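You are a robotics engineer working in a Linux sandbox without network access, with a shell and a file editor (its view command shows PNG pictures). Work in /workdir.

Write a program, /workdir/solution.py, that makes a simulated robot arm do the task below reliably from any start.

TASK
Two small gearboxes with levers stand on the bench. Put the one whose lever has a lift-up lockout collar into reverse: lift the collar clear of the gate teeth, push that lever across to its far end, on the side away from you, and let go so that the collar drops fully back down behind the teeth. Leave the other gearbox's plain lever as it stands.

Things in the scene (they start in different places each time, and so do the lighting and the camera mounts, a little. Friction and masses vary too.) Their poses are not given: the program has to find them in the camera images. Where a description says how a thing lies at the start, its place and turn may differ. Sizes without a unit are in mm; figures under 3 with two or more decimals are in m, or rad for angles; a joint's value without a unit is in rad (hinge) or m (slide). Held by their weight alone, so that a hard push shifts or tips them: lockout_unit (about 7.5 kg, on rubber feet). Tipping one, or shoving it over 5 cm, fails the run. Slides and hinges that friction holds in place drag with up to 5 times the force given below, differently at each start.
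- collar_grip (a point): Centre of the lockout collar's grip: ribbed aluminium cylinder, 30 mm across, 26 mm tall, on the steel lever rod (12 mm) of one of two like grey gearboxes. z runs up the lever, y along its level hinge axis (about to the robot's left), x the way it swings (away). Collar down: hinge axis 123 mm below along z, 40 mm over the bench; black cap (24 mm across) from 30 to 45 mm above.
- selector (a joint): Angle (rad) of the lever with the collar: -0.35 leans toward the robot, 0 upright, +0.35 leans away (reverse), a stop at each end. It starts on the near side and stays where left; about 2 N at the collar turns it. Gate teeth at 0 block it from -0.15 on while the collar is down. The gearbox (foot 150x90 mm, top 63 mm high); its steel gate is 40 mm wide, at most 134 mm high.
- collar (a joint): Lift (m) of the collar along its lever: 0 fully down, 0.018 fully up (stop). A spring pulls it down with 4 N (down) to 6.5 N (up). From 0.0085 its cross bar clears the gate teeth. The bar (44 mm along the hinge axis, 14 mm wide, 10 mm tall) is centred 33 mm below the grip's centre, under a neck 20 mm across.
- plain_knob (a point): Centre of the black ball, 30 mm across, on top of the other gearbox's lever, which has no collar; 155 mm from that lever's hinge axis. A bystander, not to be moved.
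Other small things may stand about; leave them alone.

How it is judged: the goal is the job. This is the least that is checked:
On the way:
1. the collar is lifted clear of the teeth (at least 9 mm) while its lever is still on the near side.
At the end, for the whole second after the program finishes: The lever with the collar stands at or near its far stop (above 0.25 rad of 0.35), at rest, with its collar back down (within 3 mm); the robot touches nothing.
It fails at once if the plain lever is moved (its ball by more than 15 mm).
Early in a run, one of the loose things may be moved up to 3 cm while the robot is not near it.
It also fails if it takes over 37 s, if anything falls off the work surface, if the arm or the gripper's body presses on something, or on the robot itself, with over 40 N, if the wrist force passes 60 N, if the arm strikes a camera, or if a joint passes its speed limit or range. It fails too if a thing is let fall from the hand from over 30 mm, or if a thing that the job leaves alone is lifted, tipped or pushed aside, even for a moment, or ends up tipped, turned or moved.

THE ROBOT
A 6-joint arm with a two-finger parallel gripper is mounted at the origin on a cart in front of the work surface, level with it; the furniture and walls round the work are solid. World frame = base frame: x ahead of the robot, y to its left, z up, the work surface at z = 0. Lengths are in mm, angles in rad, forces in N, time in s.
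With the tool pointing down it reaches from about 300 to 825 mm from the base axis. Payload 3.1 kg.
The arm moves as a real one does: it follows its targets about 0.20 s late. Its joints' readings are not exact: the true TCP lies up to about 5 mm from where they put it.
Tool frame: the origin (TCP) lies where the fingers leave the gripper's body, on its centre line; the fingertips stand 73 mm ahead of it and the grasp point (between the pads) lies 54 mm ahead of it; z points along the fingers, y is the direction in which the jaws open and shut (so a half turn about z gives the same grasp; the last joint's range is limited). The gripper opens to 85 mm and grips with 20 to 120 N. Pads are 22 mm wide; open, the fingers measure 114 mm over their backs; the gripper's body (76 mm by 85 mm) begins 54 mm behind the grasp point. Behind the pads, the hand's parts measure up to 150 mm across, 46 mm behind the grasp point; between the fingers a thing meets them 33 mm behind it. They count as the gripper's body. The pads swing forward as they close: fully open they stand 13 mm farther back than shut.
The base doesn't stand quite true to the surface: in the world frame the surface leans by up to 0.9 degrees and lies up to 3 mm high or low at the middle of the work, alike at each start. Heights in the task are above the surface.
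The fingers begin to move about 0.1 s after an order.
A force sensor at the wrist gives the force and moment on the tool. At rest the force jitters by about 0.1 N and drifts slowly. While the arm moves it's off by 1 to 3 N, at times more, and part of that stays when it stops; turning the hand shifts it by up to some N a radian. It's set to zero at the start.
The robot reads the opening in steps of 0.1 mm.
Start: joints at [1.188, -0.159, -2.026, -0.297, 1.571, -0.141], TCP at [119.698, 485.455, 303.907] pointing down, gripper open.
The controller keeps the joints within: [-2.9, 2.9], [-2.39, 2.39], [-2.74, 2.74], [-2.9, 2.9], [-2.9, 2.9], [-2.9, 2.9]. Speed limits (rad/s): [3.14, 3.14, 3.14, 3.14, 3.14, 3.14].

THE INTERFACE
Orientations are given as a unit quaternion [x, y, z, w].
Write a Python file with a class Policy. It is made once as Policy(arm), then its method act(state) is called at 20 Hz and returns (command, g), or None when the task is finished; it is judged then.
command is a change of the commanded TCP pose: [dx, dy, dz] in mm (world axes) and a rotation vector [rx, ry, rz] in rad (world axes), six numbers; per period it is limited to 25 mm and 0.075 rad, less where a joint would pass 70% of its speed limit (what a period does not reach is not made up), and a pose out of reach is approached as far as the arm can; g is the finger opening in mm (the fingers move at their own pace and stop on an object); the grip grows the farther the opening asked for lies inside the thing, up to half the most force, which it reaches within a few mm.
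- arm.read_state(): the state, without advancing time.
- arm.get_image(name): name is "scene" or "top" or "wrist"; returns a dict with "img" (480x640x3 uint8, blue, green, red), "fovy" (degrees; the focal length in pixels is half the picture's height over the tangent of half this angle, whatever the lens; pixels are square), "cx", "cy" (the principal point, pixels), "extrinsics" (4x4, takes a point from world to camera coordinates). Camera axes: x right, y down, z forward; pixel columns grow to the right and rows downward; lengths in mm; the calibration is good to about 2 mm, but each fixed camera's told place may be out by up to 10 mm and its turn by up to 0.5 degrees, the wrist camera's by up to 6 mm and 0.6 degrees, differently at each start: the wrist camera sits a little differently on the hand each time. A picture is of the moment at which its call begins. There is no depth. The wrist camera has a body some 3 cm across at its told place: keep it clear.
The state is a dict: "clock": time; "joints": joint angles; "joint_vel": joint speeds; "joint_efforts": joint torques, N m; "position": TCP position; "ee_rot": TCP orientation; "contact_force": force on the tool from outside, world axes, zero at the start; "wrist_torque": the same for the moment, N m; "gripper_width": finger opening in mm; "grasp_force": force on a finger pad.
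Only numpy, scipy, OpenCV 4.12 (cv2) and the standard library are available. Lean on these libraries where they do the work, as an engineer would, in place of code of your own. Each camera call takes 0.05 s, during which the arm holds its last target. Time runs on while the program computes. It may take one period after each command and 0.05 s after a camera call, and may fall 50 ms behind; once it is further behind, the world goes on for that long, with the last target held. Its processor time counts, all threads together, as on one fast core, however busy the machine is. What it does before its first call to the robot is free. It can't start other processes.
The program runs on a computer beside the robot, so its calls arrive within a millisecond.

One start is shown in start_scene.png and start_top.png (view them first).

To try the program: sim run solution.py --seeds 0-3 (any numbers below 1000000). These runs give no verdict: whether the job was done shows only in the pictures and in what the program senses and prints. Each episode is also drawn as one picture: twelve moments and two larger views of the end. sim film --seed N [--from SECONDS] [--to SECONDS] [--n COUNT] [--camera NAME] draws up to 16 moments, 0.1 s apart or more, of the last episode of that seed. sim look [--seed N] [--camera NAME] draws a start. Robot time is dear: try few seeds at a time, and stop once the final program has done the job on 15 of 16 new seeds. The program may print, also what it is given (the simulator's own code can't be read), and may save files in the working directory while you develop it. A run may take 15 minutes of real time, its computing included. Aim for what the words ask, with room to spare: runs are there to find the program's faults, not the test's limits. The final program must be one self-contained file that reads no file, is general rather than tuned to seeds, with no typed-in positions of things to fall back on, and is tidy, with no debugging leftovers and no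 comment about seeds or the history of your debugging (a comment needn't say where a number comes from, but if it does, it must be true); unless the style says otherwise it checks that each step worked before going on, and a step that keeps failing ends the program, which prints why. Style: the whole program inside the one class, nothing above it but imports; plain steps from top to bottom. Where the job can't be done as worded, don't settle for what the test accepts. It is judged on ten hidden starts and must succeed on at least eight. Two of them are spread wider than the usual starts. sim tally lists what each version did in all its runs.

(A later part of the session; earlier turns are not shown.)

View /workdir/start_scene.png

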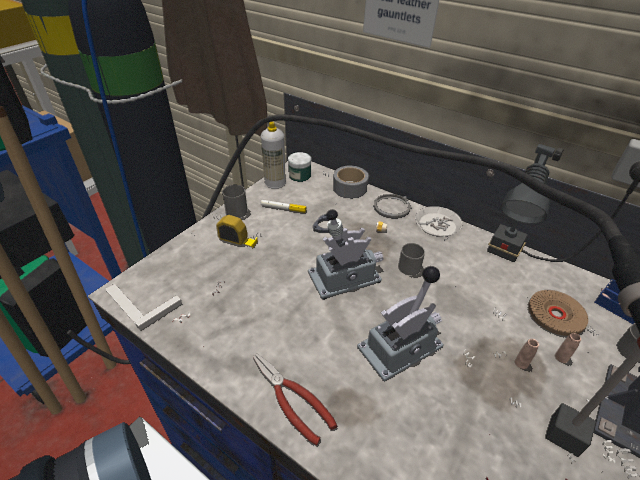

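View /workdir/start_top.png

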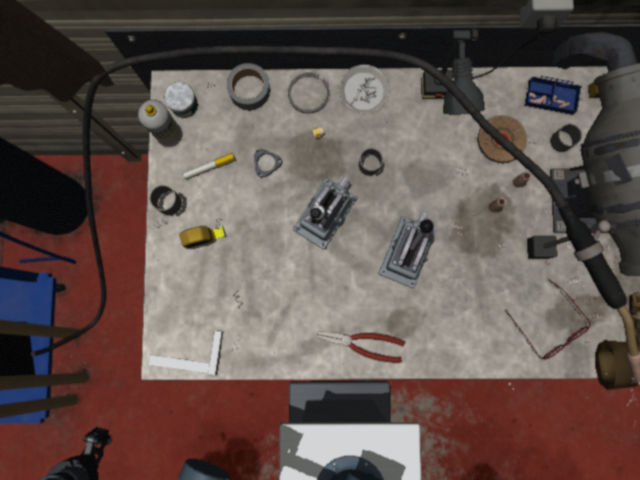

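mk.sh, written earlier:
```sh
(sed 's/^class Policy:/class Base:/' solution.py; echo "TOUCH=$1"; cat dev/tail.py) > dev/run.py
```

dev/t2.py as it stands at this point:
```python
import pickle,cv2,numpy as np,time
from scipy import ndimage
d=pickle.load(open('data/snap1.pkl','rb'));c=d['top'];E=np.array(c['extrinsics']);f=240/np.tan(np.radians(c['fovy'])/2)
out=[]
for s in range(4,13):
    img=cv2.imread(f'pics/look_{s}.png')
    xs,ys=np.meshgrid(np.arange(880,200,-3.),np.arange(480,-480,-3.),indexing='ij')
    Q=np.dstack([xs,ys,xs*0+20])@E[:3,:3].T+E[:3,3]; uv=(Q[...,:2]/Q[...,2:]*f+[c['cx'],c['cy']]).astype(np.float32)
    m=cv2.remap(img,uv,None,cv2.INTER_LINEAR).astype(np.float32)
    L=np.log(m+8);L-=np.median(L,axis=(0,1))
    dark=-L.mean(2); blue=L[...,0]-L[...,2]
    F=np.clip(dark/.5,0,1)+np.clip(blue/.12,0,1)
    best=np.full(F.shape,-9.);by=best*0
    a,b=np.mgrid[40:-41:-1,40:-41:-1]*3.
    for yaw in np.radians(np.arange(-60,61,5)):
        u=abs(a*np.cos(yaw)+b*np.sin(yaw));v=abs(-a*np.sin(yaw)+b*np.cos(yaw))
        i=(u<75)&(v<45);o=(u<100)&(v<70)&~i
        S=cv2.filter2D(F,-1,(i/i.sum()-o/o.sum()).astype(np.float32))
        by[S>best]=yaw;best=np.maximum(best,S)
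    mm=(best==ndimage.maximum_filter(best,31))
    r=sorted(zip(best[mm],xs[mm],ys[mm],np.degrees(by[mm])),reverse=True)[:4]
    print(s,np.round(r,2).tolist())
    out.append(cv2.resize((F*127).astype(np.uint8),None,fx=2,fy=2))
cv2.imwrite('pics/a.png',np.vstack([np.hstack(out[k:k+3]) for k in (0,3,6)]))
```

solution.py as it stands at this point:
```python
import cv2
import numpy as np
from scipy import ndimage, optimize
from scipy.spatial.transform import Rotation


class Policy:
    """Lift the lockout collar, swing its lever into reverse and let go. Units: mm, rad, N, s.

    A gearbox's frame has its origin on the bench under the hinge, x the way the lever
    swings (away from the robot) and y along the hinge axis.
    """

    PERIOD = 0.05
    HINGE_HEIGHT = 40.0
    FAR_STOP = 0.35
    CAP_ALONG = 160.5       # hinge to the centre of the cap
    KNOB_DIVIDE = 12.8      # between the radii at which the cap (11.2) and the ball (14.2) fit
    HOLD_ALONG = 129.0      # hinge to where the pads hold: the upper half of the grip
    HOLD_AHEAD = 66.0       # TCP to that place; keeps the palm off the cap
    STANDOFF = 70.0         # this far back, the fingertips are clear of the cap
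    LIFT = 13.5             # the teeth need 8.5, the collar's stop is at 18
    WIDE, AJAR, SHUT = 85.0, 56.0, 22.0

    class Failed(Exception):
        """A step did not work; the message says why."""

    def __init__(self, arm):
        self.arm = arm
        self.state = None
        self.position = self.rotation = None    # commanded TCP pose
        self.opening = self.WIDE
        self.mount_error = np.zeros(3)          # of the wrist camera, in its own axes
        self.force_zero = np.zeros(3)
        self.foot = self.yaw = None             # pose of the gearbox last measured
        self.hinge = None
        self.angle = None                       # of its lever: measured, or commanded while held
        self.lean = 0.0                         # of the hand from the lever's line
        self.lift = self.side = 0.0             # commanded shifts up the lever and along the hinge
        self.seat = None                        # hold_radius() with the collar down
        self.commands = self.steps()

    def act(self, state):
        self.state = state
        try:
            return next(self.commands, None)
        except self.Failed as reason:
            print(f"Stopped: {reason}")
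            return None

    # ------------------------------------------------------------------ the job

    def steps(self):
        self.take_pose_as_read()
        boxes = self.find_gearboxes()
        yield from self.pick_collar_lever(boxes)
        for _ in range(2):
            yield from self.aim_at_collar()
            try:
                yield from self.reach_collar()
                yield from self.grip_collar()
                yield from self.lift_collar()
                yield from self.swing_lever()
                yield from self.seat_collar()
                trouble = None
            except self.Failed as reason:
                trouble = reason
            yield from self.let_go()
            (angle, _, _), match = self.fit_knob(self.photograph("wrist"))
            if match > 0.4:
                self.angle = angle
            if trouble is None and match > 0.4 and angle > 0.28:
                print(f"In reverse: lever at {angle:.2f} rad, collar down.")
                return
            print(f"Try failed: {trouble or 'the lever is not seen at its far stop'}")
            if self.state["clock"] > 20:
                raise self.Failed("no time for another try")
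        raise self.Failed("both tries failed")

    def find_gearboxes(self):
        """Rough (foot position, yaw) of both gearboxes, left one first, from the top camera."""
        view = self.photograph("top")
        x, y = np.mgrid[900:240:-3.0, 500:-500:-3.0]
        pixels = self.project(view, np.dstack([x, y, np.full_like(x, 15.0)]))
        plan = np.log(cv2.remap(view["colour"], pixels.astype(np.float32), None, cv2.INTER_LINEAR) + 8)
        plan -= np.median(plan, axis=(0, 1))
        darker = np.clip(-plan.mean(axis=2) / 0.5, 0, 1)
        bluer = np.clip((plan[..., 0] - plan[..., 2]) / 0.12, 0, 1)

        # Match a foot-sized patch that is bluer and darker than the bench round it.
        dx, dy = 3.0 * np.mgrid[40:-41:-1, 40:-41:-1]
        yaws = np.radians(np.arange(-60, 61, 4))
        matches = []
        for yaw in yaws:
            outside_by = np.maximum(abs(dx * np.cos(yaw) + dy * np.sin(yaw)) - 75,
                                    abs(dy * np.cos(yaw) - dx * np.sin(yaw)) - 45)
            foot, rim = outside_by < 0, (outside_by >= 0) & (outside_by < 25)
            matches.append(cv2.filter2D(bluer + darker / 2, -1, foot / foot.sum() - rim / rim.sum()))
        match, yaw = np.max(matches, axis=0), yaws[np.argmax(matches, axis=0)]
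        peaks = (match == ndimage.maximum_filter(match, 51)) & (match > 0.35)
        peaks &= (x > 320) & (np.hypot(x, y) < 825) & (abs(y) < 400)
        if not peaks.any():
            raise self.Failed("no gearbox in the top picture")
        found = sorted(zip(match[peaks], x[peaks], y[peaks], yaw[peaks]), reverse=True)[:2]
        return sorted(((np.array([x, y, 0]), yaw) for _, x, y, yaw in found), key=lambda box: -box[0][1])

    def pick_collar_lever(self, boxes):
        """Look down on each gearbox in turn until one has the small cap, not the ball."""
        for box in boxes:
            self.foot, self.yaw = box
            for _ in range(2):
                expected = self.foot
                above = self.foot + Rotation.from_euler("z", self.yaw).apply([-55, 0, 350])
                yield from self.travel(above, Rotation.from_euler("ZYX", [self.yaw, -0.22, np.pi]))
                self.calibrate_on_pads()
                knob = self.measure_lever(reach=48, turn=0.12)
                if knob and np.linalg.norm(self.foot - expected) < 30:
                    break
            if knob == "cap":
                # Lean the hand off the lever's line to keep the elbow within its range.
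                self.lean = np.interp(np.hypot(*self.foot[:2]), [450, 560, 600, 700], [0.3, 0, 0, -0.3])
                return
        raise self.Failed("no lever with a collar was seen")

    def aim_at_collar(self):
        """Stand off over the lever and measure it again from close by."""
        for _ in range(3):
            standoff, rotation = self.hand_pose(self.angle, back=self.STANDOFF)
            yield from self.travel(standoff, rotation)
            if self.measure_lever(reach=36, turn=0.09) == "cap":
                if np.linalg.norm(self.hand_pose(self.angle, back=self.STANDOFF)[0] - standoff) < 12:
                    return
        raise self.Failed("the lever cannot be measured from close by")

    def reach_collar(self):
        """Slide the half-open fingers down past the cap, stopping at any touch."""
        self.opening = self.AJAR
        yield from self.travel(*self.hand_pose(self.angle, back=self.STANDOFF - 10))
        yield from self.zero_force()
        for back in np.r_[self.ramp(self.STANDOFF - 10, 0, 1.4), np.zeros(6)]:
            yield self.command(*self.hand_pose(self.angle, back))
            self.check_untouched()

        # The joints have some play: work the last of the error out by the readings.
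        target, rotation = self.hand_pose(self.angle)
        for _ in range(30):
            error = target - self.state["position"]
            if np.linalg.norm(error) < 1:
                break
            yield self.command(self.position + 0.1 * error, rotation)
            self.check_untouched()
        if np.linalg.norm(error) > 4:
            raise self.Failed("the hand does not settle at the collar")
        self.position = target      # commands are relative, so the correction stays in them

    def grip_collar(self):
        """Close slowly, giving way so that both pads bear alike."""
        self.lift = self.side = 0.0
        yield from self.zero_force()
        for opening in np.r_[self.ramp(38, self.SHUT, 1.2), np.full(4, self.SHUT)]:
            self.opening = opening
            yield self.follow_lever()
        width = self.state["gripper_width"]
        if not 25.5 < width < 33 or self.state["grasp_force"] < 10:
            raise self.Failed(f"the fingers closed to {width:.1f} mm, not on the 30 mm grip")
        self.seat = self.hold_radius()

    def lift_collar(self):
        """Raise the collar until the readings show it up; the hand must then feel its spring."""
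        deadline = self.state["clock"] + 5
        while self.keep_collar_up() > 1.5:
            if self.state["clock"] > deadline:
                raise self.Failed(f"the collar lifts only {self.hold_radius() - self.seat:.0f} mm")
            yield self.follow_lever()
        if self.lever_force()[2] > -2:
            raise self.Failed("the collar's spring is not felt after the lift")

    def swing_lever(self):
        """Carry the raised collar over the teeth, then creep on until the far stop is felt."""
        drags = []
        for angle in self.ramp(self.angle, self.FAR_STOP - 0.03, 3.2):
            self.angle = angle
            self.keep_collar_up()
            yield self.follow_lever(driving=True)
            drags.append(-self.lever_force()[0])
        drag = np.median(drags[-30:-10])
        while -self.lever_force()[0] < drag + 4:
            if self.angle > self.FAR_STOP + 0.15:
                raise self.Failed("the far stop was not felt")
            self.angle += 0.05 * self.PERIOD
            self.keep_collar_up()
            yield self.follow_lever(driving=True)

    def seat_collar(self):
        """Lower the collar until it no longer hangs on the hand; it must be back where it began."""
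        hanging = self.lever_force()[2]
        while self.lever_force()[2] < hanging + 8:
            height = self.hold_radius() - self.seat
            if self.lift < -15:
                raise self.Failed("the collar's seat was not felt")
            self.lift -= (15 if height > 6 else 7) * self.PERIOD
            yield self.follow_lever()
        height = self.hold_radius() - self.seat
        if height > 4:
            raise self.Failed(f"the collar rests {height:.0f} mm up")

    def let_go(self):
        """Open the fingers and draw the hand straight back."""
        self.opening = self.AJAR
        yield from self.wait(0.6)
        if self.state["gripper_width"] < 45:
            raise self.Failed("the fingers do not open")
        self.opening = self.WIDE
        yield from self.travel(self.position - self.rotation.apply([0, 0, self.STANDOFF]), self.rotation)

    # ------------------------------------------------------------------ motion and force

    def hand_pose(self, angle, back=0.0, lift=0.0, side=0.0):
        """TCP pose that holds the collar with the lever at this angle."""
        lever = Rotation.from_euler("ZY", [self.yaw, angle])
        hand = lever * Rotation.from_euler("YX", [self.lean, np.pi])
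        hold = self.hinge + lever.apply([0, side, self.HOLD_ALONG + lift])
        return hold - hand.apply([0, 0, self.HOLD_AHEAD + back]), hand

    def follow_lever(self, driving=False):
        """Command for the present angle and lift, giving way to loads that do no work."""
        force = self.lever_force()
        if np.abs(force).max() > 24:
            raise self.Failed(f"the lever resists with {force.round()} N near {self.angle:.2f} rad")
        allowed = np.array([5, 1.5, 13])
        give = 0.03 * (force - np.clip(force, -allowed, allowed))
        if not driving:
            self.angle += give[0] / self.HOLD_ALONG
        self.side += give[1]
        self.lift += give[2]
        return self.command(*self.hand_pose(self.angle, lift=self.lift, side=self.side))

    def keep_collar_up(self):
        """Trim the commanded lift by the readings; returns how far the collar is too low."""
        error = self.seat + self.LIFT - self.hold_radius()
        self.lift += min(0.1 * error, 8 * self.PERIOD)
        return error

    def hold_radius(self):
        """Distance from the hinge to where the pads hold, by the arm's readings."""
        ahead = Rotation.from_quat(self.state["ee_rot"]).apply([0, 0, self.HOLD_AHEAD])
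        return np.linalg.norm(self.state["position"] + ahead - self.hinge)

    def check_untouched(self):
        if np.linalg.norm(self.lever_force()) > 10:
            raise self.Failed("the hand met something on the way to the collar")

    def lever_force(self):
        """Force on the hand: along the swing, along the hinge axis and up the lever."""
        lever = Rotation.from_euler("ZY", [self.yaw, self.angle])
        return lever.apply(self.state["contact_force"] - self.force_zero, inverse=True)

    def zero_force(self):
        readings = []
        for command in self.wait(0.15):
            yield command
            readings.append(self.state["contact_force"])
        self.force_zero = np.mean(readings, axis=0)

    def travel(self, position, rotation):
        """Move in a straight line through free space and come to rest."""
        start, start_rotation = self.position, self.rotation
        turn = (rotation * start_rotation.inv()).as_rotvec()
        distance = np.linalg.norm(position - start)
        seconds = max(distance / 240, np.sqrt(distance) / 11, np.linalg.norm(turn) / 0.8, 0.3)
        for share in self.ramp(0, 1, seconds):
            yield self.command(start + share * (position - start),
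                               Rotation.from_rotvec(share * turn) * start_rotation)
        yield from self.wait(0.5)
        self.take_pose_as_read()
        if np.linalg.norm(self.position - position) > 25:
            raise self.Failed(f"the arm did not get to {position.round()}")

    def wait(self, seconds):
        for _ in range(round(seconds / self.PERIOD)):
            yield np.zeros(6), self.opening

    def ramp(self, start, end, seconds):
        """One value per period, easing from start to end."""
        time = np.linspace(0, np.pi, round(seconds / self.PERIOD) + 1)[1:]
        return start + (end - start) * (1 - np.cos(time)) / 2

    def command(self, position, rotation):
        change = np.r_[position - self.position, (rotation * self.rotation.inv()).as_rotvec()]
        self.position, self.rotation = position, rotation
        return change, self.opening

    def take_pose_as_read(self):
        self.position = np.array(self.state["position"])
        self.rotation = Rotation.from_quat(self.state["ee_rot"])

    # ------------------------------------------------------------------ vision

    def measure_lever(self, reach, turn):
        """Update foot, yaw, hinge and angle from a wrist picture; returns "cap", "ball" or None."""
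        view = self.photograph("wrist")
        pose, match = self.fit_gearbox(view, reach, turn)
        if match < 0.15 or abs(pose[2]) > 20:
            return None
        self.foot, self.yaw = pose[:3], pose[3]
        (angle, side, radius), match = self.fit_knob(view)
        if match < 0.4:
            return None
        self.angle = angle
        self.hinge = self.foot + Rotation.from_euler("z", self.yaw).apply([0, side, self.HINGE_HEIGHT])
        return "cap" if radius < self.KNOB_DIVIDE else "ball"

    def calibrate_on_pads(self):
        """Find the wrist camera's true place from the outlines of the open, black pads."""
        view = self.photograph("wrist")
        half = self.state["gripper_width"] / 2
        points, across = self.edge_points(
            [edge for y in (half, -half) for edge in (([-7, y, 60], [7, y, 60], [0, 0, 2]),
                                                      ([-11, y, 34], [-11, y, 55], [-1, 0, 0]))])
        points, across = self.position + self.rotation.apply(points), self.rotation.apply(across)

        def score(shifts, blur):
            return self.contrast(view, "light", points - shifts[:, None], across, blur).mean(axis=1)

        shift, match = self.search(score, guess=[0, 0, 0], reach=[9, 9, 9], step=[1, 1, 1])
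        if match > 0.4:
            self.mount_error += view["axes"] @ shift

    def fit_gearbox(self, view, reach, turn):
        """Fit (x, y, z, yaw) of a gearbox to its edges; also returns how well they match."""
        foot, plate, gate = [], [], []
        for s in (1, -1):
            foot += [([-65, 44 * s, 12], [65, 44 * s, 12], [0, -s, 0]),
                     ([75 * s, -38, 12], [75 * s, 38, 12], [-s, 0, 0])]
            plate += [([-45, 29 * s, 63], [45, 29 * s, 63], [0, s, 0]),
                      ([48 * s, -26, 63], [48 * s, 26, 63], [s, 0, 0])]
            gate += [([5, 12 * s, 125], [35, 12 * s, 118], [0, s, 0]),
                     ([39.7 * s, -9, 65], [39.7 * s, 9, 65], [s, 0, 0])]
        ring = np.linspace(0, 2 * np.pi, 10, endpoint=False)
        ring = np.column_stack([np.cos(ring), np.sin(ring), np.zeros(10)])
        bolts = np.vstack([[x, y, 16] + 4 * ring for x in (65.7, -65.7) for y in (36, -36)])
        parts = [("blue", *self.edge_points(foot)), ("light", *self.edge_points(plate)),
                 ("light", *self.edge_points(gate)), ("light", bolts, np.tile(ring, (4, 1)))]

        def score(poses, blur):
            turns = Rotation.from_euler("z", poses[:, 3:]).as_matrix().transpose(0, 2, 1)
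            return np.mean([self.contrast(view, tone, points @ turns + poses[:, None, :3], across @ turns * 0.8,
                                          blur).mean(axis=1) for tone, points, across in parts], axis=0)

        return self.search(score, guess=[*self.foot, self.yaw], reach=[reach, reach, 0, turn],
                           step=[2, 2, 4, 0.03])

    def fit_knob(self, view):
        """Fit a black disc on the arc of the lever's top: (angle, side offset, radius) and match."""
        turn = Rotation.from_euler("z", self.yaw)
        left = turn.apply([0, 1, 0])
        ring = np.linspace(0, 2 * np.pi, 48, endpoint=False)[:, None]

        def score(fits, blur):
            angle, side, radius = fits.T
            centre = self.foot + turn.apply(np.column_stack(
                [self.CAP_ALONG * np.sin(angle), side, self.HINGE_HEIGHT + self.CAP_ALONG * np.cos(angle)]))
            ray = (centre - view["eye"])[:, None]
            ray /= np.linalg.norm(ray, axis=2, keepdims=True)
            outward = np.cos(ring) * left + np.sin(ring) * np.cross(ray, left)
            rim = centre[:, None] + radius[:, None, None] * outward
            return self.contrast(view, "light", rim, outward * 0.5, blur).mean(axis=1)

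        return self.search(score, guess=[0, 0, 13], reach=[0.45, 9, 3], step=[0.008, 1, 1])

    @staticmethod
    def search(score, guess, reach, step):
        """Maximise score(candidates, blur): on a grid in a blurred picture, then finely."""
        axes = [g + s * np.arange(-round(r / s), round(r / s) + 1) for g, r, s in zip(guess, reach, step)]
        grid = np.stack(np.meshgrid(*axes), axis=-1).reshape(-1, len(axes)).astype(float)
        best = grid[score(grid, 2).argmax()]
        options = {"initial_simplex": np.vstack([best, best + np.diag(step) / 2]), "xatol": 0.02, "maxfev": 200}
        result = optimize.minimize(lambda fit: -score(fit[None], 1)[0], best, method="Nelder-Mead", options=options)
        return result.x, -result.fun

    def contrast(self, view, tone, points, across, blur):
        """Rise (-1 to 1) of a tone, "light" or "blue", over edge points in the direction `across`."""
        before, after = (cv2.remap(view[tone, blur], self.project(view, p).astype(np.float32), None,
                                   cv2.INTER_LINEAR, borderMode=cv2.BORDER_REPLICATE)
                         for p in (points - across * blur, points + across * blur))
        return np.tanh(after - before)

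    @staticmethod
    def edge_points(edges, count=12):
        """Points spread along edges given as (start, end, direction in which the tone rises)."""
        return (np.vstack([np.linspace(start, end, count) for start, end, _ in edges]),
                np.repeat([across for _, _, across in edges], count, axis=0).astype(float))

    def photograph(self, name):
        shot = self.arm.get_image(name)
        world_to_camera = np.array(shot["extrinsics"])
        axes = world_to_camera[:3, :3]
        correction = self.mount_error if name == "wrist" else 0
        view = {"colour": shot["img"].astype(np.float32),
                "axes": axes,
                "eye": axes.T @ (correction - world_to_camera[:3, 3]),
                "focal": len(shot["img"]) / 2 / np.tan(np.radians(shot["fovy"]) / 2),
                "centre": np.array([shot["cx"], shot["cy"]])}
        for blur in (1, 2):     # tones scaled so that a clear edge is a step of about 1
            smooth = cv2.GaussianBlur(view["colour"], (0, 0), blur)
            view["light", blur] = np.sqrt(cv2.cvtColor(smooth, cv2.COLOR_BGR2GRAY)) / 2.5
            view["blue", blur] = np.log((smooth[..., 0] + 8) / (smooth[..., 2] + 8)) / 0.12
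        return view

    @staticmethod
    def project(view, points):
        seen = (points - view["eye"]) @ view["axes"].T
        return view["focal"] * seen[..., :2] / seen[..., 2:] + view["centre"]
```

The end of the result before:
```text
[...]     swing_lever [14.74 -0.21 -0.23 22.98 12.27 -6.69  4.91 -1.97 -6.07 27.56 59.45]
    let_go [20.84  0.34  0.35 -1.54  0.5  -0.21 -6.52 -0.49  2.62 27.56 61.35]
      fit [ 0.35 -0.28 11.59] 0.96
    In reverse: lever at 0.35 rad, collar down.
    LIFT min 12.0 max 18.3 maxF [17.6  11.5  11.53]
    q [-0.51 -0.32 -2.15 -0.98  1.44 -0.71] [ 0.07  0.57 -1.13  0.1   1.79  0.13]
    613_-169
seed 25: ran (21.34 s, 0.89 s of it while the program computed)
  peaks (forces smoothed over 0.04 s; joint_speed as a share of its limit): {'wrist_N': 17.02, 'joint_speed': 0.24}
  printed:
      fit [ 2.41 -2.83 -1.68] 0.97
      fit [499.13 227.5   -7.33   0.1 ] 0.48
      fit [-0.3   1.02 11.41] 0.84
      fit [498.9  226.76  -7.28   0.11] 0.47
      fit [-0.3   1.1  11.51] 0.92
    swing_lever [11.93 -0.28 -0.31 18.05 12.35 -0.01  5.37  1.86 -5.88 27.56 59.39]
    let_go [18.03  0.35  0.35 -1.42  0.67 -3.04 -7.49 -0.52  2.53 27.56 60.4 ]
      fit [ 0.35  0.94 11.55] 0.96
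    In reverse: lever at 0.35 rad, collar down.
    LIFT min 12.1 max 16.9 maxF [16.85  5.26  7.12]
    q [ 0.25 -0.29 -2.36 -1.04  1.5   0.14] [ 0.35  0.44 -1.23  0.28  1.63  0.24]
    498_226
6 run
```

```bash
cd /workdir; python3 - <<'E'
s=open('solution.py').read()
a='''            self.keep_collar_up()
            yield self.follow_lever(driving=True)

    def seat'''
assert a in s
s=s.replace(a,'''            self.keep_collar_up()
            yield self.follow_lever(driving=True)

        # The arm lags, so it has pressed on a little: take that back.
        self.angle -= 0.03
        for _ in range(7):
            yield self.follow_lever()

    def seat''')
open('solution.py','w').write(s)
E
sh dev/mk.sh 0; sim run dev/run.py --seeds 22 | grep -v -e drawn -e fit
cat >> dev/run.py <<'E'
    tripped=False
    def lift_collar(s):
        if not s.tripped:
            s.tripped=True; raise s.Failed('injected')
        yield from super().lift_collar()
E
sim run dev/run.py --seeds 24 | grep -v -e drawn -e fit; cat solution.py
```

```text
seed 22: ran (23.04 s, 1.34 s of it while the program computed)
  peaks (forces smoothed over 0.04 s; joint_speed as a share of its limit): {'wrist_N': 17.91, 'joint_speed': 0.27}
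  printed:
    pick_collar_lever [0.]
    aim_at_collar [  5.17  -0.26  -0.16   0.   124.15   0.     0.3    2.08  -0.39  85.02   0.  ]
    reach_collar [ 6.91 -0.26 -0.26  0.   69.44  0.    0.38  1.81 -0.33 85.02  0.  ]
    grip_collar [ 9.83 -0.26 -0.25  0.    0.16  0.    0.09 -0.11 -0.04 56.03  0.  ]
    lift_collar [11.38 -0.26 -0.25  0.4   0.31 -0.53 -2.37 -2.56  4.96 27.56 58.8 ]
    swing_lever [14.08 -0.25 -0.28 21.03 12.33 -4.76  4.98 -1.96 -5.88 27.56 59.41]
    seat_collar [18.43  0.32  0.35  9.52 12.97 -1.84 -1.66  1.02 -5.22 27.43 61.24]
    let_go [19.73  0.32  0.32 -2.83  0.54 -1.84  1.44  0.97  3.01 27.43 62.1 ]
    In reverse: lever at 0.33 rad, collar down.
    end [21.58  0.33  0.32 -2.83 66.73 -1.84 -0.69 -0.18  0.24 85.02  0.  ]
    LIFT min 12.0 max 18.4 maxF [14.86  8.08 17.54]
    q [-0.3  -0.24 -2.3  -0.98  1.49 -0.38] [ 0.08  0.44 -1.26  0.2   1.67 -0.13]
    560_-58
1 run
seed 24: ran (31.5 s, 1.8 s of it while the program computed)
  peaks (forces smoothed over 0.04 s; joint_speed as a share of its limit): {'wrist_N': 14.08, 'joint_speed': 0.28}
  printed:
    pick_collar_lever [0.]
    aim_at_collar [  5.5   -0.22  -0.18   0.   123.36   0.     1.33   1.44  -0.4   85.02   0.  ]
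    reach_collar [ 7.28 -0.22 -0.26  0.   69.74  0.    1.26  1.22 -0.28 85.02  0.  ]
    grip_collar [10.24 -0.22 -0.22  0.    0.06  0.   -0.08 -0.    0.09 56.03  0.  ]
    let_go [11.79 -0.22 -0.22  0.    0.22 -0.72 -1.4  -2.49  6.19 27.56 59.33]
    Try failed: injected
    aim_at_collar [13.64 -0.22 -0.26  0.   68.9  -0.72  0.1   0.13 -0.38 85.02  0.  ]
    reach_collar [14.6  -0.22 -0.26  0.   70.82 -0.72  0.25  0.13 -0.33 85.02  0.  ]
    grip_collar [17.49 -0.22 -0.22  0.   -0.38  0.   -0.13  0.03  0.06 56.03  0.  ]
    lift_collar [19.04 -0.22 -0.22  0.4  -0.21 -0.6  -1.4  -2.11  5.96 27.69 59.27]
    swing_lever [21.99 -0.22 -0.23 22.94 11.87 -6.6   5.03 -1.87 -5.77 27.56 59.46]
    seat_collar [26.59  0.34  0.34 14.86 11.91 -0.7  -2.38 -1.   -5.   27.56 60.55]
    let_go [28.19  0.34  0.34 -2.39 -0.   -2.04 -0.11  0.49  3.02 27.56 61.33]
    In reverse: lever at 0.34 rad, collar down.
    end [30.04  0.34  0.3  -2.39 67.24 -2.04  0.77  0.03  0.34 85.02  0.  ]
    LIFT min 12.1 max 18.4 maxF [11.76 11.39 11.83]
    q [-0.51 -0.32 -2.15 -0.99  1.44 -0.72] [ 0.07  0.56 -1.14  0.09  1.79  0.13]
    613_-169
1 run
import cv2
import numpy as np
from scipy import ndimage, optimize
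from scipy.spatial.transform import Rotation


class Policy:
    """Lift the lockout collar, swing its lever into reverse and let go. Units: mm, rad, N, s.

    A gearbox's frame has its origin on the bench under the hinge, x the way the lever
    swings (away from the robot) and y along the hinge axis.
    """

    PERIOD = 0.05
    HINGE_HEIGHT = 40.0
    FAR_STOP = 0.35
    CAP_ALONG = 160.5       # hinge to the centre of the cap
    KNOB_DIVIDE = 12.8      # between the radii at which the cap (11.2) and the ball (14.2) fit
    HOLD_ALONG = 129.0      # hinge to where the pads hold: the upper half of the grip
    HOLD_AHEAD = 66.0       # TCP to that place; keeps the palm off the cap
    STANDOFF = 70.0         # this far back, the fingertips are clear of the cap
    LIFT = 13.5             # the teeth need 8.5, the collar's stop is at 18
    WIDE, AJAR, SHUT = 85.0, 56.0, 22.0

    class Failed(Exception):
        """A step did not work; the message says why."""

    def __init__(self, arm):
        self.arm = arm
        self.state = None
        self.position = self.rotation = None    # commanded TCP pose
        self.opening = self.WIDE
        self.mount_error = np.zeros(3)          # of the wrist camera, in its own axes
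        self.force_zero = np.zeros(3)
        self.foot = self.yaw = None             # pose of the gearbox last measured
        self.hinge = None
        self.angle = None                       # of its lever: measured, or commanded while held
        self.lean = 0.0                         # of the hand from the lever's line
        self.lift = self.side = 0.0             # commanded shifts up the lever and along the hinge
        self.seat = None                        # hold_radius() with the collar down
        self.commands = self.steps()

    def act(self, state):
        self.state = state
        try:
            return next(self.commands, None)
        except self.Failed as reason:
            print(f"Stopped: {reason}")
            return None

    # ------------------------------------------------------------------ the job

    def steps(self):
        self.take_pose_as_read()
        boxes = self.find_gearboxes()
        yield from self.pick_collar_lever(boxes)
        for _ in range(2):
            yield from self.aim_at_collar()
            try:
                yield from self.reach_collar()
                yield from self.grip_collar()
                yield from self.lift_collar()
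                yield from self.swing_lever()
                yield from self.seat_collar()
                trouble = None
            except self.Failed as reason:
                trouble = reason
            yield from self.let_go()
            (angle, _, _), match = self.fit_knob(self.photograph("wrist"))
            if match > 0.4:
                self.angle = angle
            if trouble is None and match > 0.4 and angle > 0.28:
                print(f"In reverse: lever at {angle:.2f} rad, collar down.")
                return
            print(f"Try failed: {trouble or 'the lever is not seen at its far stop'}")
            if self.state["clock"] > 20:
                raise self.Failed("no time for another try")
        raise self.Failed("both tries failed")

    def find_gearboxes(self):
        """Rough (foot position, yaw) of both gearboxes, left one first, from the top camera."""
        view = self.photograph("top")
        x, y = np.mgrid[900:240:-3.0, 500:-500:-3.0]
        pixels = self.project(view, np.dstack([x, y, np.full_like(x, 15.0)]))
        plan = np.log(cv2.remap(view["colour"], pixels.astype(np.float32), None, cv2.INTER_LINEAR) + 8)
        plan -= np.median(plan, axis=(0, 1))
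        darker = np.clip(-plan.mean(axis=2) / 0.5, 0, 1)
        bluer = np.clip((plan[..., 0] - plan[..., 2]) / 0.12, 0, 1)

        # Match a foot-sized patch that is bluer and darker than the bench round it.
        dx, dy = 3.0 * np.mgrid[40:-41:-1, 40:-41:-1]
        yaws = np.radians(np.arange(-60, 61, 4))
        matches = []
        for yaw in yaws:
            outside_by = np.maximum(abs(dx * np.cos(yaw) + dy * np.sin(yaw)) - 75,
                                    abs(dy * np.cos(yaw) - dx * np.sin(yaw)) - 45)
            foot, rim = outside_by < 0, (outside_by >= 0) & (outside_by < 25)
            matches.append(cv2.filter2D(bluer + darker / 2, -1, foot / foot.sum() - rim / rim.sum()))
        match, yaw = np.max(matches, axis=0), yaws[np.argmax(matches, axis=0)]
        peaks = (match == ndimage.maximum_filter(match, 51)) & (match > 0.35)
        peaks &= (x > 320) & (np.hypot(x, y) < 825) & (abs(y) < 400)
        if not peaks.any():
            raise self.Failed("no gearbox in the top picture")
        found = sorted(zip(match[peaks], x[peaks], y[peaks], yaw[peaks]), reverse=True)[:2]
        return sorted(((np.array([x, y, 0]), yaw) for _, x, y, yaw in found), key=lambda box: -box[0][1])

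    def pick_collar_lever(self, boxes):
        """Look down on each gearbox in turn until one has the small cap, not the ball."""
        for box in boxes:
            self.foot, self.yaw = box
            for _ in range(2):
                expected = self.foot
                above = self.foot + Rotation.from_euler("z", self.yaw).apply([-55, 0, 350])
                yield from self.travel(above, Rotation.from_euler("ZYX", [self.yaw, -0.22, np.pi]))
                self.calibrate_on_pads()
                knob = self.measure_lever(reach=48, turn=0.12)
                if knob and np.linalg.norm(self.foot - expected) < 30:
                    break
            if knob == "cap":
                # Lean the hand off the lever's line to keep the elbow within its range.
                self.lean = np.interp(np.hypot(*self.foot[:2]), [450, 560, 600, 700], [0.3, 0, 0, -0.3])
                return
        raise self.Failed("no lever with a collar was seen")

    def aim_at_collar(self):
        """Stand off over the lever and measure it again from close by."""
        for _ in range(3):
            standoff, rotation = self.hand_pose(self.angle, back=self.STANDOFF)
            yield from self.travel(standoff, rotation)
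            if self.measure_lever(reach=36, turn=0.09) == "cap":
                if np.linalg.norm(self.hand_pose(self.angle, back=self.STANDOFF)[0] - standoff) < 12:
                    return
        raise self.Failed("the lever cannot be measured from close by")

    def reach_collar(self):
        """Slide the half-open fingers down past the cap, stopping at any touch."""
        self.opening = self.AJAR
        yield from self.travel(*self.hand_pose(self.angle, back=self.STANDOFF - 10))
        yield from self.zero_force()
        for back in np.r_[self.ramp(self.STANDOFF - 10, 0, 1.4), np.zeros(6)]:
            yield self.command(*self.hand_pose(self.angle, back))
            self.check_untouched()

        # The joints have some play: work the last of the error out by the readings.
        target, rotation = self.hand_pose(self.angle)
        for _ in range(30):
            error = target - self.state["position"]
            if np.linalg.norm(error) < 1:
                break
            yield self.command(self.position + 0.1 * error, rotation)
            self.check_untouched()
        if np.linalg.norm(error) > 4:
            raise self.Failed("the hand does not settle at the collar")
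        self.position = target      # commands are relative, so the correction stays in them

    def grip_collar(self):
        """Close slowly, giving way so that both pads bear alike."""
        self.lift = self.side = 0.0
        yield from self.zero_force()
        for opening in np.r_[self.ramp(38, self.SHUT, 1.2), np.full(4, self.SHUT)]:
            self.opening = opening
            yield self.follow_lever()
        width = self.state["gripper_width"]
        if not 25.5 < width < 33 or self.state["grasp_force"] < 10:
            raise self.Failed(f"the fingers closed to {width:.1f} mm, not on the 30 mm grip")
        self.seat = self.hold_radius()

    def lift_collar(self):
        """Raise the collar until the readings show it up; the hand must then feel its spring."""
        deadline = self.state["clock"] + 5
        while self.keep_collar_up() > 1.5:
            if self.state["clock"] > deadline:
                raise self.Failed(f"the collar lifts only {self.hold_radius() - self.seat:.0f} mm")
            yield self.follow_lever()
        if self.lever_force()[2] > -2:
            raise self.Failed("the collar's spring is not felt after the lift")

    def swing_lever(self):
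        """Carry the raised collar over the teeth, then creep on until the far stop is felt."""
        drags = []
        for angle in self.ramp(self.angle, self.FAR_STOP - 0.03, 3.2):
            self.angle = angle
            self.keep_collar_up()
            yield self.follow_lever(driving=True)
            drags.append(-self.lever_force()[0])
        drag = np.median(drags[-30:-10])
        while -self.lever_force()[0] < drag + 4:
            if self.angle > self.FAR_STOP + 0.15:
                raise self.Failed("the far stop was not felt")
            self.angle += 0.05 * self.PERIOD
            self.keep_collar_up()
            yield self.follow_lever(driving=True)

        # The arm lags, so it has pressed on a little: take that back.
        self.angle -= 0.03
        for _ in range(7):
            yield self.follow_lever()

    def seat_collar(self):
        """Lower the collar until it no longer hangs on the hand; it must be back where it began."""
        hanging = self.lever_force()[2]
        while self.lever_force()[2] < hanging + 8:
            height = self.hold_radius() - self.seat
            if self.lift < -15:
                raise self.Failed("the collar's seat was not felt")
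            self.lift -= (15 if height > 6 else 7) * self.PERIOD
            yield self.follow_lever()
        height = self.hold_radius() - self.seat
        if height > 4:
            raise self.Failed(f"the collar rests {height:.0f} mm up")

    def let_go(self):
        """Open the fingers and draw the hand straight back."""
        self.opening = self.AJAR
        yield from self.wait(0.6)
        if self.state["gripper_width"] < 45:
            raise self.Failed("the fingers do not open")
        self.opening = self.WIDE
        yield from self.travel(self.position - self.rotation.apply([0, 0, self.STANDOFF]), self.rotation)

    # ------------------------------------------------------------------ motion and force

    def hand_pose(self, angle, back=0.0, lift=0.0, side=0.0):
        """TCP pose that holds the collar with the lever at this angle."""
        lever = Rotation.from_euler("ZY", [self.yaw, angle])
        hand = lever * Rotation.from_euler("YX", [self.lean, np.pi])
        hold = self.hinge + lever.apply([0, side, self.HOLD_ALONG + lift])
        return hold - hand.apply([0, 0, self.HOLD_AHEAD + back]), hand

    def follow_lever(self, driving=False):
        """Command for the present angle and lift, giving way to loads that do no work."""
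        force = self.lever_force()
        if np.abs(force).max() > 24:
            raise self.Failed(f"the lever resists with {force.round()} N near {self.angle:.2f} rad")
        allowed = np.array([5, 1.5, 13])
        give = 0.03 * (force - np.clip(force, -allowed, allowed))
        if not driving:
            self.angle += give[0] / self.HOLD_ALONG
        self.side += give[1]
        self.lift += give[2]
        return self.command(*self.hand_pose(self.angle, lift=self.lift, side=self.side))

    def keep_collar_up(self):
        """Trim the commanded lift by the readings; returns how far the collar is too low."""
        error = self.seat + self.LIFT - self.hold_radius()
        self.lift += min(0.1 * error, 8 * self.PERIOD)
        return error

    def hold_radius(self):
        """Distance from the hinge to where the pads hold, by the arm's readings."""
        ahead = Rotation.from_quat(self.state["ee_rot"]).apply([0, 0, self.HOLD_AHEAD])
        return np.linalg.norm(self.state["position"] + ahead - self.hinge)

    def check_untouched(self):
        if np.linalg.norm(self.lever_force()) > 10:
            raise self.Failed("the hand met something on the way to the collar")

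    def lever_force(self):
        """Force on the hand: along the swing, along the hinge axis and up the lever."""
        lever = Rotation.from_euler("ZY", [self.yaw, self.angle])
        return lever.apply(self.state["contact_force"] - self.force_zero, inverse=True)

    def zero_force(self):
        readings = []
        for command in self.wait(0.15):
            yield command
            readings.append(self.state["contact_force"])
        self.force_zero = np.mean(readings, axis=0)

    def travel(self, position, rotation):
        """Move in a straight line through free space and come to rest."""
        start, start_rotation = self.position, self.rotation
        turn = (rotation * start_rotation.inv()).as_rotvec()
        distance = np.linalg.norm(position - start)
        seconds = max(distance / 240, np.sqrt(distance) / 11, np.linalg.norm(turn) / 0.8, 0.3)
        for share in self.ramp(0, 1, seconds):
            yield self.command(start + share * (position - start),
                               Rotation.from_rotvec(share * turn) * start_rotation)
        yield from self.wait(0.5)
        self.take_pose_as_read()
        if np.linalg.norm(self.position - position) > 25:
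            raise self.Failed(f"the arm did not get to {position.round()}")

    def wait(self, seconds):
        for _ in range(round(seconds / self.PERIOD)):
            yield np.zeros(6), self.opening

    def ramp(self, start, end, seconds):
        """One value per period, easing from start to end."""
        time = np.linspace(0, np.pi, round(seconds / self.PERIOD) + 1)[1:]
        return start + (end - start) * (1 - np.cos(time)) / 2

    def command(self, position, rotation):
        change = np.r_[position - self.position, (rotation * self.rotation.inv()).as_rotvec()]
        self.position, self.rotation = position, rotation
        return change, self.opening

    def take_pose_as_read(self):
        self.position = np.array(self.state["position"])
        self.rotation = Rotation.from_quat(self.state["ee_rot"])

    # ------------------------------------------------------------------ vision

    def measure_lever(self, reach, turn):
        """Update foot, yaw, hinge and angle from a wrist picture; returns "cap", "ball" or None."""
        view = self.photograph("wrist")
        pose, match = self.fit_gearbox(view, reach, turn)
        if match < 0.15 or abs(pose[2]) > 20:
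            return None
        self.foot, self.yaw = pose[:3], pose[3]
        (angle, side, radius), match = self.fit_knob(view)
        if match < 0.4:
            return None
        self.angle = angle
        self.hinge = self.foot + Rotation.from_euler("z", self.yaw).apply([0, side, self.HINGE_HEIGHT])
        return "cap" if radius < self.KNOB_DIVIDE else "ball"

    def calibrate_on_pads(self):
        """Find the wrist camera's true place from the outlines of the open, black pads."""
        view = self.photograph("wrist")
        half = self.state["gripper_width"] / 2
        points, across = self.edge_points(
            [edge for y in (half, -half) for edge in (([-7, y, 60], [7, y, 60], [0, 0, 2]),
                                                      ([-11, y, 34], [-11, y, 55], [-1, 0, 0]))])
        points, across = self.position + self.rotation.apply(points), self.rotation.apply(across)

        def score(shifts, blur):
            return self.contrast(view, "light", points - shifts[:, None], across, blur).mean(axis=1)

        shift, match = self.search(score, guess=[0, 0, 0], reach=[9, 9, 9], step=[1, 1, 1])
        if match > 0.4:
            self.mount_error += view["axes"] @ shift

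    def fit_gearbox(self, view, reach, turn):
        """Fit (x, y, z, yaw) of a gearbox to its edges; also returns how well they match."""
        foot, plate, gate = [], [], []
        for s in (1, -1):
            foot += [([-65, 44 * s, 12], [65, 44 * s, 12], [0, -s, 0]),
                     ([75 * s, -38, 12], [75 * s, 38, 12], [-s, 0, 0])]
            plate += [([-45, 29 * s, 63], [45, 29 * s, 63], [0, s, 0]),
                      ([48 * s, -26, 63], [48 * s, 26, 63], [s, 0, 0])]
            gate += [([5, 12 * s, 125], [35, 12 * s, 118], [0, s, 0]),
                     ([39.7 * s, -9, 65], [39.7 * s, 9, 65], [s, 0, 0])]
        ring = np.linspace(0, 2 * np.pi, 10, endpoint=False)
        ring = np.column_stack([np.cos(ring), np.sin(ring), np.zeros(10)])
        bolts = np.vstack([[x, y, 16] + 4 * ring for x in (65.7, -65.7) for y in (36, -36)])
        parts = [("blue", *self.edge_points(foot)), ("light", *self.edge_points(plate)),
                 ("light", *self.edge_points(gate)), ("light", bolts, np.tile(ring, (4, 1)))]

        def score(poses, blur):
            turns = Rotation.from_euler("z", poses[:, 3:]).as_matrix().transpose(0, 2, 1)
            return np.mean([self.contrast(view, tone, points @ turns + poses[:, None, :3], across @ turns * 0.8,
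                                          blur).mean(axis=1) for tone, points, across in parts], axis=0)

        return self.search(score, guess=[*self.foot, self.yaw], reach=[reach, reach, 0, turn],
                           step=[2, 2, 4, 0.03])

    def fit_knob(self, view):
        """Fit a black disc on the arc of the lever's top: (angle, side offset, radius) and match."""
        turn = Rotation.from_euler("z", self.yaw)
        left = turn.apply([0, 1, 0])
        ring = np.linspace(0, 2 * np.pi, 48, endpoint=False)[:, None]

        def score(fits, blur):
            angle, side, radius = fits.T
            centre = self.foot + turn.apply(np.column_stack(
                [self.CAP_ALONG * np.sin(angle), side, self.HINGE_HEIGHT + self.CAP_ALONG * np.cos(angle)]))
            ray = (centre - view["eye"])[:, None]
            ray /= np.linalg.norm(ray, axis=2, keepdims=True)
            outward = np.cos(ring) * left + np.sin(ring) * np.cross(ray, left)
            rim = centre[:, None] + radius[:, None, None] * outward
            return self.contrast(view, "light", rim, outward * 0.5, blur).mean(axis=1)

        return self.search(score, guess=[0, 0, 13], reach=[0.45, 9, 3], step=[0.008, 1, 1])

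    @staticmethod
    def search(score, guess, reach, step):
        """Maximise score(candidates, blur): on a grid in a blurred picture, then finely."""
        axes = [g + s * np.arange(-round(r / s), round(r / s) + 1) for g, r, s in zip(guess, reach, step)]
        grid = np.stack(np.meshgrid(*axes), axis=-1).reshape(-1, len(axes)).astype(float)
        best = grid[score(grid, 2).argmax()]
        options = {"initial_simplex": np.vstack([best, best + np.diag(step) / 2]), "xatol": 0.02, "maxfev": 200}
        result = optimize.minimize(lambda fit: -score(fit[None], 1)[0], best, method="Nelder-Mead", options=options)
        return result.x, -result.fun

    def contrast(self, view, tone, points, across, blur):
        """Rise (-1 to 1) of a tone, "light" or "blue", over edge points in the direction `across`."""
        before, after = (cv2.remap(view[tone, blur], self.project(view, p).astype(np.float32), None,
                                   cv2.INTER_LINEAR, borderMode=cv2.BORDER_REPLICATE)
                         for p in (points - across * blur, points + across * blur))
        return np.tanh(after - before)

    @staticmethod
    def edge_points(edges, count=12):
        """Points spread along edges given as (start, end, direction in which the tone rises)."""
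        return (np.vstack([np.linspace(start, end, count) for start, end, _ in edges]),
                np.repeat([across for _, _, across in edges], count, axis=0).astype(float))

    def photograph(self, name):
        shot = self.arm.get_image(name)
        world_to_camera = np.array(shot["extrinsics"])
        axes = world_to_camera[:3, :3]
        correction = self.mount_error if name == "wrist" else 0
        view = {"colour": shot["img"].astype(np.float32),
                "axes": axes,
                "eye": axes.T @ (correction - world_to_camera[:3, 3]),
                "focal": len(shot["img"]) / 2 / np.tan(np.radians(shot["fovy"]) / 2),
                "centre": np.array([shot["cx"], shot["cy"]])}
        for blur in (1, 2):     # tones scaled so that a clear edge is a step of about 1
            smooth = cv2.GaussianBlur(view["colour"], (0, 0), blur)
            view["light", blur] = np.sqrt(cv2.cvtColor(smooth, cv2.COLOR_BGR2GRAY)) / 2.5
            view["blue", blur] = np.log((smooth[..., 0] + 8) / (smooth[..., 2] + 8)) / 0.12
        return view

    @staticmethod
    def project(view, points):
        seen = (points - view["eye"]) @ view["axes"].T
        return view["focal"] * seen[..., :2] / seen[..., 2:] + view["centre"]
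```

```bash
cd /workdir; sed -i 's/self.angle -= 0.03/self.angle -= 0.02/; s/cap (11.2) and the ball (14.2)/cap (11.4) and the ball (14.4)/' solution.py
cat > dev/h.py <<'E'
import pickle,numpy as np
d=pickle.load(open('data/snap1.pkl','rb'))
def ray(c,u,v):
    f=240/np.tan(np.radians(c['fovy'])/2);T=np.linalg.inv(c['extrinsics']);return T[:3,3],T[:3,:3]@[(u-c['cx'])/f,(v-c['cy'])/f,1]
S=np.array([(207,212),(235,160),(255,128),(280,118),(340,128),(400,145),(460,158),(520,174),(570,198),(605,225),(622,255),(632,297),(639,330)],float)
t=np.linspace(0,len(S)-1,400);S=np.c_[np.interp(t,range(len(S)),S[:,0]),np.interp(t,range(len(S)),S[:,1])]
for p in [(200,50),(330,51),(420,62),(460,103),(500,143),(540,178),(570,215),(592,251)]:
    oa,da=ray(d['top'],*p);R=[]
    for q in S:
        ob,db=ray(d['scene'],*q);k=np.linalg.lstsq(np.c_[da,-db],ob-oa,rcond=None)[0];R.append((np.linalg.norm(oa+k[0]*da-ob-k[1]*db),oa+k[0]*da))
    g,P=min(R,key=lambda r:r[0]);print(p,round(g),P.round())
E
python3 dev/h.py
```

```text
(200, 50) 2 [1013.  350.   98.]
(330, 51) 2 [1001.   51.  123.]
(420, 62) 2 [ 957. -144.  167.]
(460, 103) 1 [ 837. -209.  241.]
(500, 143) 1 [ 737. -270.  297.]
(540, 178) 0 [ 660. -331.  331.]
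(570, 215) 0 [ 586. -374.  353.]
(592, 251) 0 [ 530. -449.  270.]
```

```bash
cd /workdir; time (for s in $(seq 100 179); do sim look --seed $s --camera top >/dev/null; done); cat > dev/dist.py <<'E'
import sys,pickle,cv2,numpy as np;sys.path.insert(0,'.')
import solution
from solution import *
c=pickle.load(open('data/snap1.pkl','rb'))['top'];ref=cv2.cvtColor(c['img'],cv2.COLOR_BGR2GRAY)
sift=cv2.SIFT_create(contrastThreshold=.01);m=np.zeros_like(ref);m[60:390,135:560]=255;k0,d0=sift.detectAndCompute(ref,m)
class A:
    def get_image(s,n): return s.c
out=[]
for s in range(100,180):
    img=cv2.imread(f'pics/look_{s}.png');k,d=sift.detectAndCompute(cv2.cvtColor(img,cv2.COLOR_BGR2GRAY),None)
    M=[a for a,b in cv2.BFMatcher().knnMatch(d,d0,k=2) if a.distance<.8*b.distance]
    H,_=cv2.findHomography(np.float32([k[a.queryIdx].pt for a in M]),np.float32([k0[a.trainIdx].pt for a in M]),cv2.RANSAC,2)
    a=A();a.c=dict(c,img=cv2.warpPerspective(img,H,(640,480)));p=Policy(a);B=p.find_gearboxes()
    out.append([[*b[0][:2],b[1]] for b in B])
    v=p.photograph('top');im=a.c['img'].copy()
    if len(B)!=2: print('only',s)
O=np.array(out);np.save('data/dist.npy',O);np.set_printoptions(precision=2,suppress=True)
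print(O.min(0),O.max(0),np.linalg.norm(O[:,0,:2]-O[:,1,:2],axis=1).min())
hose=np.array([[957,-144],[837,-209],[737,-270],[660,-331],[586,-374],[530,-449]],float);t=np.linspace(0,5,200);hose=np.c_[np.interp(t,range(6),hose[:,0]),np.interp(t,range(6),hose[:,1])]
R=[]
for s,b in zip(range(100,180),O[:,1]):
    cam=b[:2]+140*np.array([np.cos(b[2]),np.sin(b[2])]);R.append((np.linalg.norm(hose-cam,axis=1).min(),s,b))
for r in sorted(R,key=lambda r:r[0])[:12]: print(r)
E
python3 dev/dist.py
```

```text

real	2m47.281s
user	0m1.680s
sys	0m0.361s
[ WARN:0@0.278] global loadsave.cpp:275 findDecoder imread_('pics/look_100.png'): can't open/read file: check file path/integrity
Traceback (most recent call last):
  File "/workdir/dev/dist.py", line 10, in <module>
    img=cv2.imread(f'pics/look_{s}.png');k,d=sift.detectAndCompute(cv2.cvtColor(img,cv2.COLOR_BGR2GRAY),None)
                                                                   ~~~~~~~~~~~~^^^^^^^^^^^^^^^^^^^^^^^^
cv2.error: OpenCV(4.12.0) /io/opencv/modules/imgproc/src/color.cpp:199: error: (-215:Assertion failed) !_src.empty() in function 'cvtColor'
```

```bash
cd /workdir; ls pics | tr '\n' ' '; sim look --seed 100 --camera top
```

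```text
a.png film_10_1.png film_10_2.png film_10_3.png film_13_1.png film_13_2.png film_13_3.png film_25_20.png film_25_21.png film_25_22.png film_25_23.png film_25_24.png film_25_25.png film_26_22.png film_27_24.png film_5_10.png film_5_11.png film_5_12.png film_7_11.png film_7_12.png look_1.png look_10.png look_11.png look_12.png look_13.png look_14.png look_15.png look_16.png look_17.png look_18.png look_19.png look_2.png look_20.png look_21.png look_22.png look_23.png look_24.png look_25.png look_26.png look_27.png look_28.png look_29.png look_3.png look_30.png look_31.png look_32.png look_33.png look_34.png look_35.png look_36.png look_37.png look_38.png look_39.png look_4.png look_40.png look_41.png look_42.png look_43.png look_44.png look_45.png look_46.png look_47.png look_48.png look_49.png look_5.png look_50.png look_51.png look_52.png look_53.png look_54.png look_55.png look_56.png look_57.png look_58.png look_59.png look_6.png look_60.png look_61.png look_62.png look_63.png look_64.png look_65.png look_66.png look_67.png look_68.png look_69.png look_7.png look_70.png look_71.png look_72.png look_73.png look_74.png look_75.png look_76.png look_77.png look_78.png look_79.png look_8.png look_80.png look_81.png look_82.png look_83.png look_84.png look_85.png look_86.png look_87.png look_88.png look_89.png look_9.png look_90.png look_91.png look_92.png part_0_12.png picture: /workdir/pics/look_93.png
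```

```bash
cd /workdir; sed -i "s/f'pics\/look_{s}.png'/f'pics\/look_{s-87}.png'/" dev/dist.py; python3 dev/dist.py
```

```text
[[ 402.     -1.     -0.77]
 [ 411.   -295.     -0.63]] [[744.   302.     0.91]
 [744.    26.     0.84]] 189.0952141118331
(np.float64(4.350657942338874), 145, array([ 684.  , -232.  ,    0.07]))
(np.float64(13.182311024226502), 144, array([ 645.  , -190.  ,   -0.28]))
(np.float64(29.2802090022128), 165, array([ 531.  , -295.  ,    0.07]))
(np.float64(38.71606661504719), 122, array([ 666.  , -133.  ,   -0.42]))
(np.float64(44.859748988752244), 142, array([ 705.  , -118.  ,   -0.28]))
(np.float64(48.21307144049287), 103, array([ 588.  , -229.  ,    0.07]))
(np.float64(52.627246316640544), 172, array([ 573., -223.,    0.]))
(np.float64(55.889321182670976), 115, array([ 588.  , -241.  ,    0.21]))
(np.float64(57.155540766031315), 163, array([ 606.  , -148.  ,   -0.42]))
(np.float64(57.157275280962416), 155, array([ 588.  , -199.  ,   -0.07]))
(np.float64(59.003917421057324), 111, array([ 453.  , -283.  ,   -0.14]))
(np.float64(60.63237386476419), 138, array([ 537.  , -199.  ,   -0.35]))
```

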